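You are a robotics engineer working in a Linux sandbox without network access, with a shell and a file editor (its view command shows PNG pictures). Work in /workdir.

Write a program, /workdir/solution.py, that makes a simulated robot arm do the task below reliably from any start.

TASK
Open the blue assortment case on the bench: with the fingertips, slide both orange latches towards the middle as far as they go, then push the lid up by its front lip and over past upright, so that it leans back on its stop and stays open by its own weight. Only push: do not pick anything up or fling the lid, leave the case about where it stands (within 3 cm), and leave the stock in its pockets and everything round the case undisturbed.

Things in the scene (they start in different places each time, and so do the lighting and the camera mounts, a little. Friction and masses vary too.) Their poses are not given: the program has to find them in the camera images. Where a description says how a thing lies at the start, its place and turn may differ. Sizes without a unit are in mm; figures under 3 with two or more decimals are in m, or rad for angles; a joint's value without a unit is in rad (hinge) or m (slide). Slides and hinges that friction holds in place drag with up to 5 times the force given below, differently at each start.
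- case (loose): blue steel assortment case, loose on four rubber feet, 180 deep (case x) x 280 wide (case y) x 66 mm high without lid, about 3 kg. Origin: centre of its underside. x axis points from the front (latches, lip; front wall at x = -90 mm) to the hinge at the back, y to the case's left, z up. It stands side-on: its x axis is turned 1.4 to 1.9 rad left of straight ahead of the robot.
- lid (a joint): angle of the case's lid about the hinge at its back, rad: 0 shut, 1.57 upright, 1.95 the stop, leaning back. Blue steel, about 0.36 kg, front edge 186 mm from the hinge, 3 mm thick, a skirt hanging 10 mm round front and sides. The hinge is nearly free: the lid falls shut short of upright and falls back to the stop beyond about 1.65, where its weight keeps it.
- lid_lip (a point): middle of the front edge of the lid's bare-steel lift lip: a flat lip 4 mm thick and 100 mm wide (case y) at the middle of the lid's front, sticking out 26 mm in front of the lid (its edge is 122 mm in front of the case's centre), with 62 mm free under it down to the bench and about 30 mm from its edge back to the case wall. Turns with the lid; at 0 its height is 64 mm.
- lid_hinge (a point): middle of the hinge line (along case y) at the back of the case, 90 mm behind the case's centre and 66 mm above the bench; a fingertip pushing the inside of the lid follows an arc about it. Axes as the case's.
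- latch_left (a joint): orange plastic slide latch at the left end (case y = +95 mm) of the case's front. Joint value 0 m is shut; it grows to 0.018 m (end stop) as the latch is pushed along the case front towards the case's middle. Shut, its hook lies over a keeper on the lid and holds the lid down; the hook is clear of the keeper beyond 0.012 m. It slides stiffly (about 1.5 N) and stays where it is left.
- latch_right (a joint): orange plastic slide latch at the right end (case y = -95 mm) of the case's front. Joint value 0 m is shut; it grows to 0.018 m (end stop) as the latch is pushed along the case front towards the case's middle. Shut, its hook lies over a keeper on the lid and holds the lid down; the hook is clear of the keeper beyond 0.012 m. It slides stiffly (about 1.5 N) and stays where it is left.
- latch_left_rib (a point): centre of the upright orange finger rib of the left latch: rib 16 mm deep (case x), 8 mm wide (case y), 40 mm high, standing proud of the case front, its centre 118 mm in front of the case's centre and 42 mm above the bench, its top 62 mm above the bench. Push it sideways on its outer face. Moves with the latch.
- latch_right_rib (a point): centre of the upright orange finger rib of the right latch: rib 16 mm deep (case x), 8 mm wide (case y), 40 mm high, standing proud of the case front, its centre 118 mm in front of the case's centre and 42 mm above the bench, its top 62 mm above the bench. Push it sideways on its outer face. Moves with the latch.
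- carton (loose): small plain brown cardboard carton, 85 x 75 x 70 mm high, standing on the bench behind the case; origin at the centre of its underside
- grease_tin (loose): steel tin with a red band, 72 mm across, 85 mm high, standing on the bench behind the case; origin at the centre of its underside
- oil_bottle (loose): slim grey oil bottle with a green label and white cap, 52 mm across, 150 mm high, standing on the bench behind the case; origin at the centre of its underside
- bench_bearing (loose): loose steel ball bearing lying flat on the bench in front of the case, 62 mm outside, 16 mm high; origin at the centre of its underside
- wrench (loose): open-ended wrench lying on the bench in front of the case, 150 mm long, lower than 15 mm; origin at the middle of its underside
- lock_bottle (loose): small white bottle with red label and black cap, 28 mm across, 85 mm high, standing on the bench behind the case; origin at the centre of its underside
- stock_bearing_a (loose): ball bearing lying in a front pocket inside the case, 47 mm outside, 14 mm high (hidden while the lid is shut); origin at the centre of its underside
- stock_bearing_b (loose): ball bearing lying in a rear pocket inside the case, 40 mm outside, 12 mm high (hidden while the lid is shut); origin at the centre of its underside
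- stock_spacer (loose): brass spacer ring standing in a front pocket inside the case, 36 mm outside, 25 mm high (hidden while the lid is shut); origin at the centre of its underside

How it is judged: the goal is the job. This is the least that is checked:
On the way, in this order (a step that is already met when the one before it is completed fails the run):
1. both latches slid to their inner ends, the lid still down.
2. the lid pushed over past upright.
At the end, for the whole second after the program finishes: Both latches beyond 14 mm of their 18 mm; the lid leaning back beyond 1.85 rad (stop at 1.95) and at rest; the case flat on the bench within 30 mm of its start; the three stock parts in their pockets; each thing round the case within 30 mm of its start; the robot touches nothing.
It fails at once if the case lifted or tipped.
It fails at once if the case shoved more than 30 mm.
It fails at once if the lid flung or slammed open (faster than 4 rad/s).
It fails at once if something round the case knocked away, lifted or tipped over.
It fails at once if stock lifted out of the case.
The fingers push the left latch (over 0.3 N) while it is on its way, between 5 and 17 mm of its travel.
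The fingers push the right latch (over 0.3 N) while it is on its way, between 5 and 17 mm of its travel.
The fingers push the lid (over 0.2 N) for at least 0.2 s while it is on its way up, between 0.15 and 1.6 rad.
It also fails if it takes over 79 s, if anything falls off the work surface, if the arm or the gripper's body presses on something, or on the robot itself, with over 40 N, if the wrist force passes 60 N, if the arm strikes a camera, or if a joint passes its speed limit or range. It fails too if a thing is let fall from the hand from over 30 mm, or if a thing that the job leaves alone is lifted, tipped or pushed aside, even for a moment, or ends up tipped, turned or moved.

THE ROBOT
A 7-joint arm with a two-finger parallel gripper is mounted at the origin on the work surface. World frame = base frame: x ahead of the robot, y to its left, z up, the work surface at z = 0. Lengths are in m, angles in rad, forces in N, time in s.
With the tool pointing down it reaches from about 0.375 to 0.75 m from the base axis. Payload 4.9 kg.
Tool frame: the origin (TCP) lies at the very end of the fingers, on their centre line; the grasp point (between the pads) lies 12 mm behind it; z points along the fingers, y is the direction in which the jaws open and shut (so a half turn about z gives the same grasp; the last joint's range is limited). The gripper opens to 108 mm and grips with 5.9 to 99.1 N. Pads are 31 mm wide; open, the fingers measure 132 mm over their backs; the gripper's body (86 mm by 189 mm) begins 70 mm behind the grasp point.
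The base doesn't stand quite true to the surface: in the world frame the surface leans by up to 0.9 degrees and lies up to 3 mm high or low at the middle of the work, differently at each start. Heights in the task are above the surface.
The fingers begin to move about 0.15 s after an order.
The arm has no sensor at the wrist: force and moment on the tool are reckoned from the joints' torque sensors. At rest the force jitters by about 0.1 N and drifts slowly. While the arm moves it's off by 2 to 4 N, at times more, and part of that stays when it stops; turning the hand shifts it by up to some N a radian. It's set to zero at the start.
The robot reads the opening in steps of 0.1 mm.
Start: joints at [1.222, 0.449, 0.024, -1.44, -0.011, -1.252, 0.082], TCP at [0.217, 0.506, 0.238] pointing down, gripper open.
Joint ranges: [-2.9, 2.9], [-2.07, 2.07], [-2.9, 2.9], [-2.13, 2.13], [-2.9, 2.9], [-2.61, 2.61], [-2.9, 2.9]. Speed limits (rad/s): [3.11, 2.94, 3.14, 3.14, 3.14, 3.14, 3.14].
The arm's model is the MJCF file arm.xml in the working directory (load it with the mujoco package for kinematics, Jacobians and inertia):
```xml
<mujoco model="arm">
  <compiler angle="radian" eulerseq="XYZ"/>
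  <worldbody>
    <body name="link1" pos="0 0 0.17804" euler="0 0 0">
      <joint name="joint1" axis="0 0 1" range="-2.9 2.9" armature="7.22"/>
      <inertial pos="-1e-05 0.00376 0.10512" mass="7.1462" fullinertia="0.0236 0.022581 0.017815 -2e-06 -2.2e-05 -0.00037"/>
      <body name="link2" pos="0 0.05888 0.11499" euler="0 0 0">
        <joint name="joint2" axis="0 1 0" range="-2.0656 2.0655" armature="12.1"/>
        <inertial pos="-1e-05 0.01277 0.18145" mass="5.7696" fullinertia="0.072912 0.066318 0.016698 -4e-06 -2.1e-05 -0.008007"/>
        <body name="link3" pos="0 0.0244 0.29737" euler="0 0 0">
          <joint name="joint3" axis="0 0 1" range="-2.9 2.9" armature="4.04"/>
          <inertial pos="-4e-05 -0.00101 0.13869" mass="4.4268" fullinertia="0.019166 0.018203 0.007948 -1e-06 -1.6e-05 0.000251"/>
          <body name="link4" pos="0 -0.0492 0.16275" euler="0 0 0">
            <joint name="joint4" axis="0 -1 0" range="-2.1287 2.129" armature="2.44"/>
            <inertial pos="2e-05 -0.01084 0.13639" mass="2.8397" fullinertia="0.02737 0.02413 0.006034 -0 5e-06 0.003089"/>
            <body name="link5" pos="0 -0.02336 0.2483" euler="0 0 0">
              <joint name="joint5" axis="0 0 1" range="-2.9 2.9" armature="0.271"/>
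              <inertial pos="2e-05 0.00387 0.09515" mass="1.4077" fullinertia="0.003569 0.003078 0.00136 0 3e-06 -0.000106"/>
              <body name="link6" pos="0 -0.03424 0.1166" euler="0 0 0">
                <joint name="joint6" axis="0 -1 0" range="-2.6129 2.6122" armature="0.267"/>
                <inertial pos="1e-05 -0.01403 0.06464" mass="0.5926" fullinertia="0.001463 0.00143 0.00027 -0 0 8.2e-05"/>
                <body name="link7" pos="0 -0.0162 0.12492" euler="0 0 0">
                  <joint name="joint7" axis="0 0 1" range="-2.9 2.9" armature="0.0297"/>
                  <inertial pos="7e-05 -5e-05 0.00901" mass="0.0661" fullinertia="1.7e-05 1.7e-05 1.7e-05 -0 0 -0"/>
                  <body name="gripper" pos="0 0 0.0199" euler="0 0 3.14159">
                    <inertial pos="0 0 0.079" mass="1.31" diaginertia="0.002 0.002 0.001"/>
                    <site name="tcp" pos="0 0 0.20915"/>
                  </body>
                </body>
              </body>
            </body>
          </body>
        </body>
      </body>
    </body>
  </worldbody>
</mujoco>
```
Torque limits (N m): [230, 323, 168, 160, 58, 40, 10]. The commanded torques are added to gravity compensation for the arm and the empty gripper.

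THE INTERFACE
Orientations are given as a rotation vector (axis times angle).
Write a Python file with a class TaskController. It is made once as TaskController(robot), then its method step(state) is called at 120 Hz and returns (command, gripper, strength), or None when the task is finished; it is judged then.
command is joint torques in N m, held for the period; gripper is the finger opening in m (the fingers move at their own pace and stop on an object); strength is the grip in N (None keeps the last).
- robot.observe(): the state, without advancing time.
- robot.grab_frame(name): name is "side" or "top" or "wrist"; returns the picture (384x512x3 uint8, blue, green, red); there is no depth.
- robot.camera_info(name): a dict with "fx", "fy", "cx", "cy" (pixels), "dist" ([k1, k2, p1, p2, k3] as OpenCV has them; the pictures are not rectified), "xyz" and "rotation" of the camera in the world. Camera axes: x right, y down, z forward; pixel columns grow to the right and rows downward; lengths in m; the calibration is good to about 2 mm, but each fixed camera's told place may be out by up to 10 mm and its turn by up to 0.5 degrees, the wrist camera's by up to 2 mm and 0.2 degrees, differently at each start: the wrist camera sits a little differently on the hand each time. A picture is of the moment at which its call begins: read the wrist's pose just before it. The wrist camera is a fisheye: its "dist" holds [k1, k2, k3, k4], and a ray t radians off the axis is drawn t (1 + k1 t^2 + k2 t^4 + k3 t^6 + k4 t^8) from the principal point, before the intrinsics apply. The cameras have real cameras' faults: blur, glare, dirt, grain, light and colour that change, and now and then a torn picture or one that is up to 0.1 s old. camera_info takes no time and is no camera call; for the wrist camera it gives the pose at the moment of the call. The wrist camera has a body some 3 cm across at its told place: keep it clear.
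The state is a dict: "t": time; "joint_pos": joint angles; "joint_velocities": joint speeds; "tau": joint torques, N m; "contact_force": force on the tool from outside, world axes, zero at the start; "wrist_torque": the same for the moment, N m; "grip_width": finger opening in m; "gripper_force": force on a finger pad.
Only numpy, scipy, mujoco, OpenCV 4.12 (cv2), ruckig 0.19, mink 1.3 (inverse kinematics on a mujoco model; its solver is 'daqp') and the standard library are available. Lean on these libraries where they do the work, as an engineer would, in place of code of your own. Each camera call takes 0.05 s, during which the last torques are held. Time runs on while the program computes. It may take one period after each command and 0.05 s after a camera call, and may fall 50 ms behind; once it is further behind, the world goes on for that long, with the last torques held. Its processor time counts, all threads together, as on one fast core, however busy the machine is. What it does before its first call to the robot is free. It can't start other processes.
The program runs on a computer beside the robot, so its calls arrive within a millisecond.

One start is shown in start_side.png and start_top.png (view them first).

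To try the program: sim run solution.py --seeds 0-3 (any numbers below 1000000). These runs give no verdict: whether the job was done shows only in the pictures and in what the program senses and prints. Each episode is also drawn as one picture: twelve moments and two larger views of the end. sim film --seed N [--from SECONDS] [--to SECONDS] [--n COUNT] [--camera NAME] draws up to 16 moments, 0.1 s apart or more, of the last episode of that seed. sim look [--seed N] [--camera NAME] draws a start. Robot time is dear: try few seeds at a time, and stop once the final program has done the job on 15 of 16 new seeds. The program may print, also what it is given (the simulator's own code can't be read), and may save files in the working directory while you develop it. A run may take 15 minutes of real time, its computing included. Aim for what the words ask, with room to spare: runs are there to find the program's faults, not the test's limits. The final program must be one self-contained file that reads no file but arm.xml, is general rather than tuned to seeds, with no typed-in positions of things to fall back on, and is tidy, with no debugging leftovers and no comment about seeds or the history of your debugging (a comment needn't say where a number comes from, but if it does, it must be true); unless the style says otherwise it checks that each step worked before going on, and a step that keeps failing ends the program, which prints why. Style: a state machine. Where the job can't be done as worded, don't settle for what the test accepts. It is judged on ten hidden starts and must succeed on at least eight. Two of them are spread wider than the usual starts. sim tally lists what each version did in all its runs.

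View /workdir/start_side.png

View /workdir/start_top.png

```bash
cd /workdir; ls -la; cat arm.xml | head -5; sim --help; nproc; python3 -V
```

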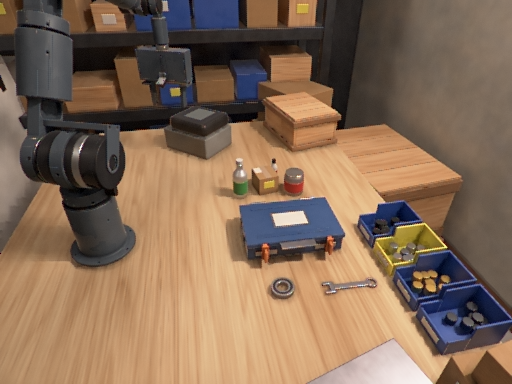

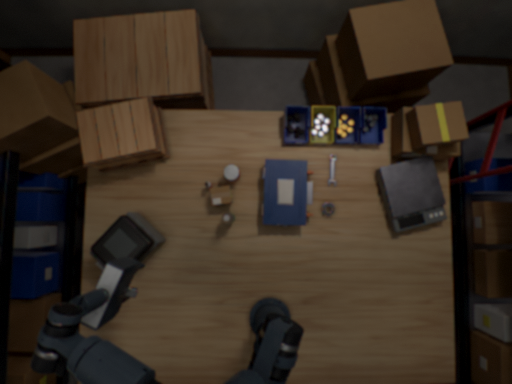

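```text
total 492
drwxr-xr-x  3 agent agent   4096 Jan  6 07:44 .
drwxr-xr-x 23 root  root    4096 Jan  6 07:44 ..
-rw-r--r--  1 agent agent   2417 Jan  1  1970 arm.xml
drwxr-xr-x  2 agent agent   4096 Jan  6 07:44 pics
-rw-r--r--  1 agent agent 269009 Jan  1  1970 start_side.png
-rw-r--r--  1 agent agent 213872 Jan  1  1970 start_top.png
<mujoco model="arm">
  <compiler angle="radian" eulerseq="XYZ"/>
  <worldbody>
    <body name="link1" pos="0 0 0.17804" euler="0 0 0">
      <joint name="joint1" axis="0 0 1" range="-2.9 2.9" armature="7.22"/>
usage: sim [-h] {run,look,film,tally} ...

positional arguments:
  {run,look,film,tally}

options:
  -h, --help            show this help message and exit
4
Python 3.13.15
```

```bash
cd /workdir; sim run --help; sim look --help; sim film --help; sim tally --help; ls pics; for s in 0 1 2; do sim look --seed $s; done; sim look --seed 0 --camera wrist
```

```text
usage: sim run [-h] [--seeds SEEDS] [--film] program

positional arguments:
  program

options:
  -h, --help     show this help message and exit
  --seeds SEEDS
  --film
usage: sim look [-h] [--seed SEED] [--camera CAMERA]

options:
  -h, --help       show this help message and exit
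  --seed SEED
  --camera CAMERA
usage: sim film [-h] [--seed SEED] [--from START] [--to STOP] [--n N]
                [--camera CAMERA]

options:
  -h, --help       show this help message and exit
  --seed SEED
  --from START
  --to STOP
  --n N
  --camera CAMERA
usage: sim tally [-h] [program]

positional arguments:
  program

options:
  -h, --help  show this help message and exit
picture: /workdir/pics/look_1.png
picture: /workdir/pics/look_2.png
picture: /workdir/pics/look_3.png
picture: /workdir/pics/look_4.png
```

View /workdir/pics/look_1.png

View /workdir/pics/look_2.png

View /workdir/pics/look_4.png

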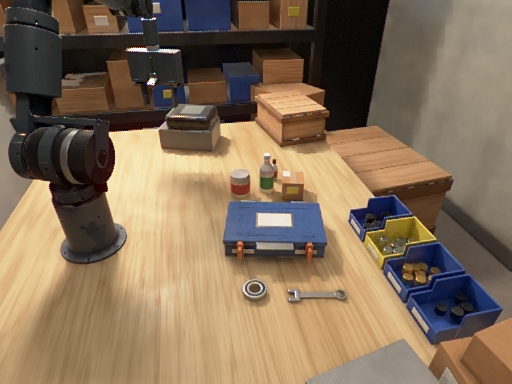

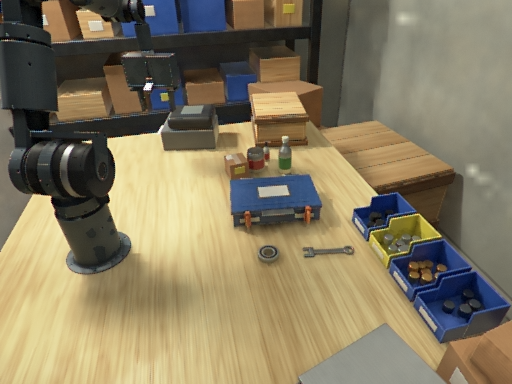

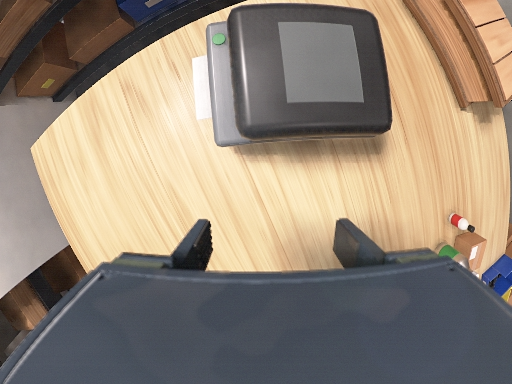

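```bash
cd /workdir; mkdir -p dev data; cat > dev/probe0.py <<'E'
import numpy as np, cv2, pickle, mujoco, time
class TaskController:
    def __init__(s, robot):
        s.r=robot
        st=robot.observe(); print(st)
        d={}
        for n in ['side','top','wrist']:
            d[n]=(robot.camera_info(n),robot.grab_frame(n)); print(n,d[n][0])
        d['st']=st
        pickle.dump(d,open('/workdir/data/p0_%d.pkl'%int(abs(d['side'][0]['xyz'][0])*1e6),'wb'))
    def step(s,st):
        print(st['t'])
        return None
E
sim run dev/probe0.py --seeds 0-3; ls data
python3 -c "
import mujoco,numpy as np
m=mujoco.MjModel.from_xml_path('arm.xml');d=mujoco.MjData(m);d.qpos[:]=[1.222, 0.449, 0.024, -1.44, -0.011, -1.252, 0.082];mujoco.mj_forward(m,d);print(d.site_xpos,d.site_xmat.reshape(3,3),mujoco.__version__)"
```

```text
seed 0: ran (1.45 s)
  peaks (forces smoothed over 0.04 s; joint_speed as a share of its limit): {'wrist_N': 0.02, 'joint_speed': 0.0}
  printed:
    {'t': 0.0, 'joint_pos': array([ 1.22219724,  0.44992574,  0.0243554 , -1.44056653, -0.01105417,
           -1.25233527,  0.08160783]), 'joint_velocities': array([-2.81634047e-03, -1.16738104e-03, -2.32129775e-03, -9.02142648e-05,
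            1.32244758e-03,  4.31084351e-03,  4.29042780e-04]), 'tau': array([-9.94266321e-02, -4.02471994e+01, -2.12410447e+00,  1.47481947e+01,
           -8.62501457e-01, -2.59977577e-02,  2.78384435e-02]), 'contact_force': array([0., 0., 0.]), 'wrist_torque': array([-0.00362637, -0.00234567, -0.00545464]), 'gripper_force': 0.0, 'grip_width': 0.107559}
    side {'fx': 345.12, 'fy': 344.74666666666667, 'cx': 263.21733333333333, 'cy': 191.98, 'dist': array([-5.457e-02,  6.415e-02,  2.800e-04, -1.000e-05, -2.073e-02]), 'xyz': array([ 0.32278525, -0.87195781,  0.68844555]), 'rotation': array([-2.13538583,  0.23217777, -0.129194  ])}
    top {'fx': 267.4285714285714, 'fy': 267.4285714285714, 'cx': 257.1, 'cy': 196.29999999999998, 'dist': array([-0.0298,  0.    ,  0.    ,  0.    ,  0.    ]), 'xyz': array([0.43566777, 0.05392593, 1.20935049]), 'rotation': array([-2.16374722,  2.18652342, -0.08559911])}
    wrist {'fx': 239.92000000000002, 'fy': 239.968, 'cx': 257.996, 'cy': 200.8664, 'dist': array([-2.25e-02,  9.90e-04, -1.69e-03, -3.00e-05]), 'xyz': array([0.23640751, 0.58602031, 0.42639917]), 'rotation': array([ 2.81848914, -0.57716384, -0.07991073])}
    0.15
seed 1: ran (1.45 s)
  peaks (forces smoothed over 0.04 s; joint_speed as a share of its limit): {'wrist_N': 0.02, 'joint_speed': 0.0}
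  printed:
    {'t': 0.0, 'joint_pos': array([ 1.22221072,  0.44992078,  0.02435162, -1.44057335, -0.01105152,
           -1.25232634,  0.0815977 ]), 'joint_velocities': array([-0.00240727, -0.00012847,  0.00301603,  0.00232852,  0.00167354,
            0.00218986,  0.00122734]), 'tau': array([-5.33120197e-01, -3.96574165e+01, -2.20146845e+00,  1.48876890e+01,
           -8.66367713e-01,  2.87747320e-02,  2.72996822e-02]), 'contact_force': array([0., 0., 0.]), 'wrist_torque': array([ 0.0053827 , -0.01231536,  0.00364363]), 'gripper_force': 0.0, 'grip_width': 0.107559}
    side {'fx': 345.12, 'fy': 344.74666666666667, 'cx': 263.21733333333333, 'cy': 191.98, 'dist': array([-5.457e-02,  6.415e-02,  2.800e-04, -1.000e-05, -2.073e-02]), 'xyz': array([ 0.33110773, -0.8516805 ,  0.7115371 ]), 'rotation': array([-2.15549457,  0.27970875, -0.0969311 ])}
    top {'fx': 267.4285714285714, 'fy': 267.4285714285714, 'cx': 257.1, 'cy': 196.29999999999998, 'dist': array([-0.0298,  0.    ,  0.    ,  0.    ,  0.    ]), 'xyz': array([0.42812462, 0.07711313, 1.22578584]), 'rotation': array([-2.15548145,  2.19948231, -0.08641163])}
    wrist {'fx': 239.92000000000002, 'fy': 239.968, 'cx': 257.996, 'cy': 200.8664, 'dist': array([-2.25e-02,  9.90e-04, -1.69e-03, -3.00e-05]), 'xyz': array([0.23639887, 0.58602156, 0.42640485]), 'rotation': array([ 2.81849592, -0.5771482 , -0.07991159])}
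    0.15
seed 2: ran (1.45 s)
  peaks (forces smoothed over 0.04 s; joint_speed as a share of its limit): {'wrist_N': 0.03, 'joint_speed': 0.0}
  printed:
    {'t': 0.0, 'joint_pos': array([ 1.22220704,  0.44993267,  0.02435089, -1.44056647, -0.01105861,
           -1.25231651,  0.08160119]), 'joint_velocities': array([ 0.00172529,  0.00098778,  0.00167262, -0.00213268,  0.00132733,
            0.00076632,  0.00036402]), 'tau': array([ 5.25379038e-03, -4.03715128e+01, -2.13168826e+00,  1.47238868e+01,
           -8.46753973e-01, -3.40679195e-02, -4.85375075e-03]), 'contact_force': array([0., 0., 0.]), 'wrist_torque': array([ 0.00135561,  0.00707232, -0.00385185]), 'gripper_force': 0.0, 'grip_width': 0.107559}
    side {'fx': 345.12, 'fy': 344.74666666666667, 'cx': 263.21733333333333, 'cy': 191.98, 'dist': array([-5.457e-02,  6.415e-02,  2.800e-04, -1.000e-05, -2.073e-02]), 'xyz': array([ 0.31775615, -0.85341756,  0.72020653]), 'rotation': array([-2.16645935,  0.2477704 , -0.14803432])}
    top {'fx': 267.4285714285714, 'fy': 267.4285714285714, 'cx': 257.1, 'cy': 196.29999999999998, 'dist': array([-0.0298,  0.    ,  0.    ,  0.    ,  0.    ]), 'xyz': array([0.42458142, 0.07830528, 1.23370368]), 'rotation': array([-2.19527387,  2.16351313, -0.11862161])}
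    wrist {'fx': 239.92000000000002, 'fy': 239.968, 'cx': 257.996, 'cy': 200.8664, 'dist': array([-2.25e-02,  9.90e-04, -1.69e-03, -3.00e-05]), 'xyz': array([0.23640566, 0.58602007, 0.42639983]), 'rotation': array([ 2.81848769, -0.57716805, -0.07991033])}
    0.15
seed 3: ran (1.45 s)
  peaks (forces smoothed over 0.04 s; joint_speed as a share of its limit): {'wrist_N': 0.02, 'joint_speed': 0.0}
  printed:
    {'t': 0.0, 'joint_pos': array([ 1.22219191,  0.44993058,  0.02433948, -1.44056709, -0.0110486 ,
           -1.25232448,  0.08160281]), 'joint_velocities': array([ 2.65134571e-04,  1.53991076e-03, -5.56481421e-04, -1.47928095e-03,
           -2.66550992e-05, -1.63697745e-03, -8.25408422e-07]), 'tau': array([ 5.65147093e-01, -4.02892064e+01, -1.87236501e+00,  1.47074784e+01,
           -8.04561869e-01, -9.81115561e-03,  3.38634892e-02]), 'contact_force': array([0., 0., 0.]), 'wrist_torque': array([-0.00358242, -0.00498021, -0.00761561]), 'gripper_force': 0.0, 'grip_width': 0.107559}
    side {'fx': 345.12, 'fy': 344.74666666666667, 'cx': 263.21733333333333, 'cy': 191.98, 'dist': array([-5.457e-02,  6.415e-02,  2.800e-04, -1.000e-05, -2.073e-02]), 'xyz': array([ 0.2917749 , -0.84147216,  0.68649903]), 'rotation': array([-2.1465361 ,  0.23561243, -0.16089132])}
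    top {'fx': 267.4285714285714, 'fy': 267.4285714285714, 'cx': 257.1, 'cy': 196.29999999999998, 'dist': array([-0.0298,  0.    ,  0.    ,  0.    ,  0.    ]), 'xyz': array([0.4220511 , 0.06927665, 1.23076792]), 'rotation': array([-2.20287246,  2.15217966, -0.0695644 ])}
    wrist {'fx': 239.92000000000002, 'fy': 239.968, 'cx': 257.996, 'cy': 200.8664, 'dist': array([-2.25e-02,  9.90e-04, -1.69e-03, -3.00e-05]), 'xyz': array([0.23641759, 0.58601577, 0.42639978]), 'rotation': array([ 2.8184831 , -0.57719072, -0.0799062 ])}
    0.15
4 run
p0_291774.pkl
p0_317756.pkl
p0_322785.pkl
p0_331107.pkl
[[0.21687103 0.50562558 0.23870178]] [[ 3.94690875e-01  9.18813934e-01  2.59873673e-04]
 [ 9.18813686e-01 -3.94690960e-01  6.75562632e-04]
 [ 7.23286149e-04 -2.78629190e-05 -9.99999738e-01]] 3.10.0
```

```bash
cd /workdir; cat > dev/v0.py <<'E'
import pickle,glob,cv2,numpy as np
from scipy.spatial.transform import Rotation as Rot
rows=[]
for f in sorted(glob.glob('data/p0_*')):
    d=pickle.load(open(f,'rb'))
    rows.append(np.hstack([cv2.resize(d['side'][1][130:290,190:390],None,fx=2.4,fy=2.4,interpolation=cv2.INTER_CUBIC),cv2.resize(d['top'][1][110:270,170:370],None,fx=2.4,fy=2.4,interpolation=cv2.INTER_CUBIC)]))
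cv2.imwrite('pics/a.png',np.vstack([np.hstack(rows[:2]),np.hstack(rows[2:])]))
cv2.imwrite('pics/b.png',cv2.resize(d['wrist'][1][180:300,130:430],None,fx=4,fy=4,interpolation=cv2.INTER_CUBIC))
import mujoco
m=mujoco.MjModel.from_xml_path('arm.xml');x=mujoco.MjData(m);x.qpos[:]=d['st']['joint_pos'];mujoco.mj_forward(m,x)
R=x.site_xmat.reshape(3,3);c=d['wrist'][0]
print(R.T@(c['xyz']-x.site_xpos[0]),R.T@Rot.from_rotvec(c['rotation']).as_matrix())
E
python3 dev/v0.py
```

View /workdir/pics/a.png

View /workdir/pics/b.png

```text
[ 0.08178749 -0.01346129 -0.18851212] [[ 6.57867535e-04 -9.64260140e-01 -2.64956504e-01]
 [ 9.99999060e-01  9.53000492e-04 -9.85344640e-04]
 [ 1.20263224e-03 -2.64955607e-01  9.64259861e-01]]
```

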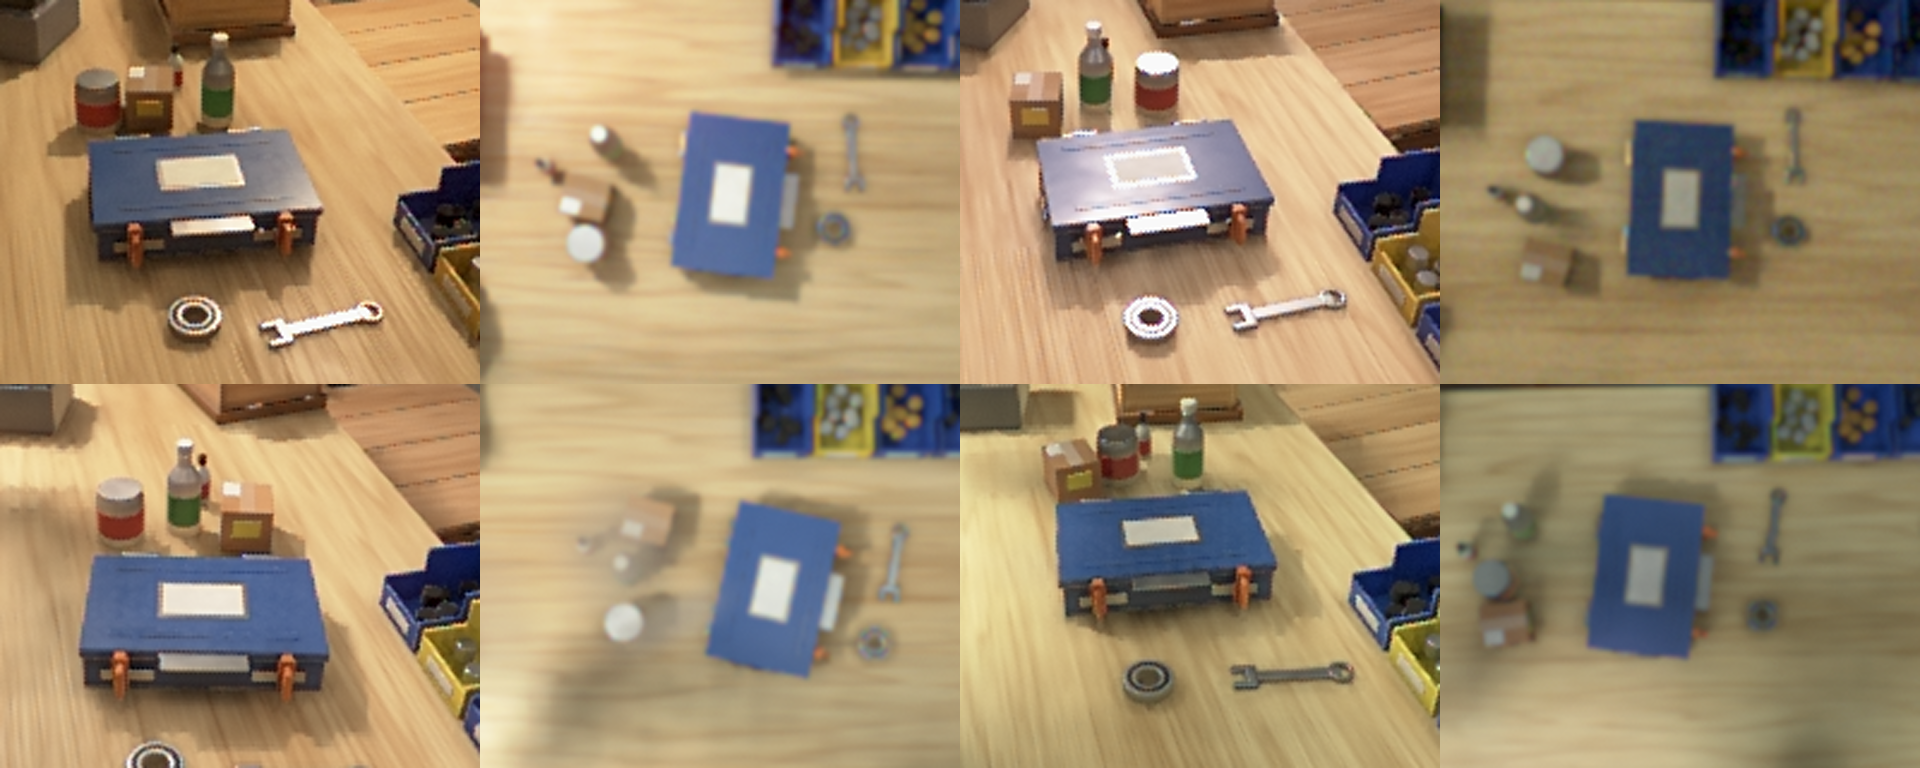

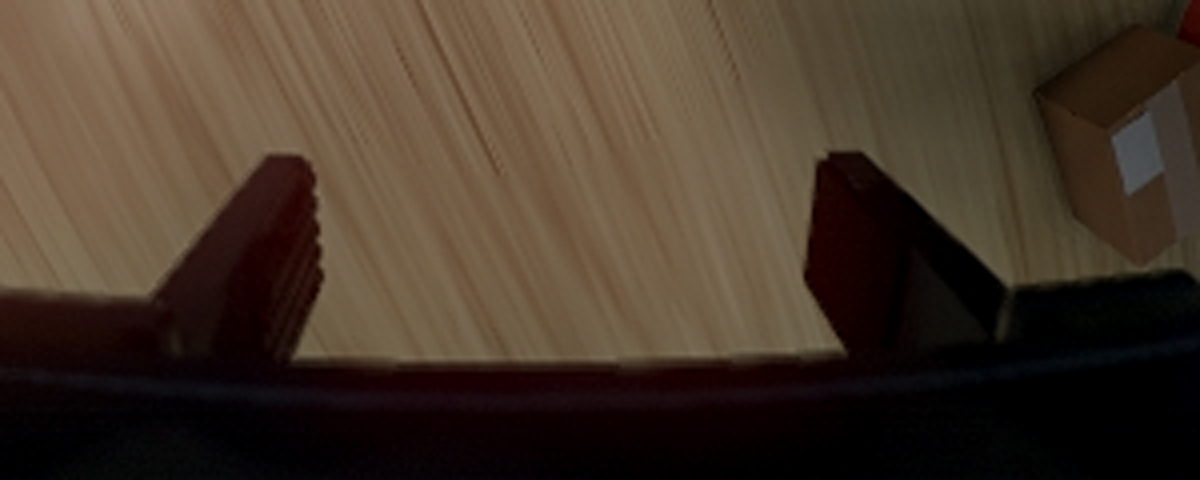

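```bash
cd /workdir; cat > dev/base.py <<'E'
import cv2, mink, mujoco, numpy as np, pickle, time
from ruckig import InputParameter, Ruckig, Trajectory
from scipy.spatial.transform import Rotation
cv2.setNumThreads(1)
DT=1/120
def project(info, pts):
    R=Rotation.from_rotvec(info['rotation']).as_matrix()
    p=(np.asarray(pts,float).reshape(-1,3)-info['xyz'])@R
    K=np.array([[info['fx'],0,info['cx']],[0,info['fy'],info['cy']],[0,0,1.]])
    z=np.zeros(3); D=np.asarray(info['dist'],float)
    if len(D)==4: uv=cv2.fisheye.projectPoints(p[None],z,z,K,D)[0]
    else: uv=cv2.projectPoints(p,z,z,K,D)[0]
    return uv.reshape(-1,2)
def coarse(img,info):
    res=0.005
    xs=np.arange(0.15,1.0,res); ys=np.arange(-0.5,0.6,res)
    X,Y=np.meshgrid(xs,ys)
    uv=project(info,np.c_[X.ravel(),Y.ravel(),np.full(X.size,0.066)]).astype(np.float32).reshape(*X.shape,2)
    f=cv2.remap(img,uv,None,cv2.INTER_LINEAR).astype(np.float32)
    b=(f[...,0]-f[...,2])/(f[...,0]+f[...,2]+10)
    b=np.clip((b-np.median(b))/0.35,0,1)
    best=None
    g=np.arange(-44,45)*res; U,V=np.meshgrid(g,g)
    for yaw in np.arange(1.1,2.21,0.04):
        u=np.abs(U*np.cos(yaw)+V*np.sin(yaw)); v=np.abs(-U*np.sin(yaw)+V*np.cos(yaw))
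        d=np.maximum(u-0.093,v-0.143)
        inn=(d<0)&(d>-0.04); out=(d>0)&(d<0.025)
        T=(inn/inn.sum()-out/out.sum()).astype(np.float32)
        s=cv2.filter2D(b,-1,T); _,v,_,l=cv2.minMaxLoc(s)
        if best is None or v>best[0]: best=(v,xs[l[0]],ys[l[1]],yaw)
    return best
class Arm:
    def __init__(s,q):
        s.m=mujoco.MjModel.from_xml_path('arm.xml'); s.m.opt.gravity[:]=0
        s.d=mujoco.MjData(s.m)
        s.cfg=mink.Configuration(s.m); s.cfg.update(q)
        s.task=mink.FrameTask('tcp','site',position_cost=1.0,orientation_cost=0.5)
        s.post=mink.PostureTask(s.m,cost=[0,0,0.003,0,0,0,0],gain=0.02); s.post.set_target(q)
        s.lim=[mink.ConfigurationLimit(s.m)]
        s.q=q.copy(); s.v=np.zeros(7); s.a=np.zeros(7); s.I=np.zeros(7); s.M=np.zeros((7,7))
        s.p,s.R=s.fk(q)
    def fk(s,q):
        s.d.qpos[:]=q; mujoco.mj_kinematics(s.m,s.d)
        return s.d.site_xpos[0].copy(), Rotation.from_matrix(s.d.site_xmat[0].reshape(3,3))
    def aim(s,p,R):
        s.p,s.R=p,R
        s.task.set_target(mink.SE3.from_rotation_and_translation(mink.SO3.from_matrix(R.as_matrix()),p))
        v=mink.solve_ik(s.cfg,[s.task,s.post],DT,'daqp',damping=1e-5,limits=s.lim)
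        s.cfg.integrate_inplace(v,DT)
        s.a=(v-s.v)/DT; s.v=v; s.q=s.cfg.q.copy()
    def torque(s,st):
        q,v=st['joint_pos'],st['joint_velocities']
        e=s.q-s.v*DT-q
        s.I=np.clip(s.I+4*e*DT,-0.01,0.01)
        w=28
        s.d.qpos[:]=q; s.d.qvel[:]=s.v
        s.d.qacc[:]=np.clip(s.a,-10,10)+w*w*(e+s.I)+1.7*w*(s.v-v)
        mujoco.mj_inverse(s.m,s.d)
        return np.clip(s.d.qfrc_inverse,-np.array([230,323,168,160,58,40,10])*.8,np.array([230,323,168,160,58,40,10])*.8)
def profile(vmax,amax):
    i=InputParameter(1); i.current_position=[0]; i.target_position=[1]
    i.max_velocity=[vmax]; i.max_acceleration=[amax]; i.max_jerk=[amax*6]
    t=Trajectory(1); Ruckig(1).calculate(i,t); return t
def tool(yaw,tilt):
    return Rotation.from_euler('ZYX',[yaw,-tilt,np.pi])
E
cat > dev/probe1_tail.py <<'E'
class TaskController:
    def __init__(s,robot):
        s.r=robot; s.st=robot.observe(); s.arm=Arm(s.st['joint_pos']); s.g=s.run(); s.log=[]; s.shots=[]; s.grip=0.0
    def move(s,p,R,v=0.3):
        p0,R0=s.arm.p,s.arm.R; rv=(R0.inv()*R).as_rotvec()
        L=max(np.linalg.norm(p-p0),0.25*np.linalg.norm(rv),1e-3)
        tr=profile(v/L,0.6/L); t=0
        while t<tr.duration:
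            t+=DT; u=tr.at_time(min(t,tr.duration))[0][0]
            s.arm.aim(p0+u*(p-p0),R0*Rotation.from_rotvec(u*rv)); yield
    def hold(s,T):
        for _ in range(int(T/DT)):
            s.arm.aim(s.arm.p,s.arm.R); yield
    def shot(s,n):
        i=s.r.camera_info(n); im=s.r.grab_frame(n); s.shots.append((n,i,im,s.st)); return im,i
    def run(s):
        im,i=s.shot('top'); t=time.process_time(); c=coarse(im,i); print(c,time.process_time()-t); s.c=c
        yield from s.hold(0.1)
        o=np.array([c[1],c[2],0]); Z=Rotation.from_euler('z',c[3])
        for p,tilt in [((-0.15,0,0.26),0),((-0.15,0,0.16),0),((-0.15,0,0.15),0.3),((-0.13,0,0.14),0.55),((-0.15,0,0.08),0.87)]:
            yield from s.move(o+Z.apply(p),tool(c[3],tilt))
            yield from s.hold(0.4)
            s.shot('wrist'); print(s.st['t'],s.st['joint_pos'].round(2),(s.arm.fk(s.st['joint_pos'])[0]-s.arm.p).round(4),s.st['contact_force'].round(1))
            yield from s.hold(0.1)
        s.shot('side')
        pickle.dump((c,s.shots,s.log),open('/workdir/data/p1_%d.pkl'%int(i['xyz'][0]*1e6),'wb'))
    def step(s,st):
        s.st=st
        try: next(s.g)
        except StopIteration: return None
        tau=s.arm.torque(st)
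        s.log.append(np.r_[st['t'],s.arm.q-s.arm.v*DT-st['joint_pos'],s.arm.fk(st['joint_pos'])[0]-s.arm.fk(s.arm.q-s.arm.v*DT)[0],st['contact_force'],s.arm.v,tau])
        return tau,s.grip,20
E
cat dev/base.py dev/probe1_tail.py > dev/probe1.py
python3 - <<'E'
import sys; sys.path.insert(0,'dev')
from base import *
import glob
for f in sorted(glob.glob('data/p0_*')):
    d=pickle.load(open(f,'rb')); t=time.time(); print(coarse(d['top'][1],d['top'][0]),time.time()-t)
print(tool(1.57,0.5).as_matrix().round(2))
a=Arm(d['st']['joint_pos']); t=time.time()
for i in range(100): a.aim(a.p,a.R); a.torque(d['st'])
print(time.time()-t, a.q)
E
```

```text
(0.840619683265686, np.float64(0.5350000000000004), np.float64(0.010000000000000453), np.float64(1.4600000000000004)) 0.08883047103881836
(0.837083101272583, np.float64(0.5550000000000004), np.float64(0.0050000000000004485), np.float64(1.5400000000000005)) 0.07036042213439941
(0.812942385673523, np.float64(0.5400000000000004), np.float64(-0.08999999999999964), np.float64(1.3400000000000003)) 0.0660703182220459
(0.8301300406455994, np.float64(0.5550000000000004), np.float64(0.08500000000000052), np.float64(1.4600000000000004)) 0.06771612167358398
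[[ 0.    1.    0.  ]
 [ 0.88 -0.    0.48]
 [ 0.48  0.   -0.88]]
0.011827468872070312 [ 1.22221072  0.44992078  0.02435162 -1.44057335 -0.01105152 -1.25232634
  0.0815977 ]
```

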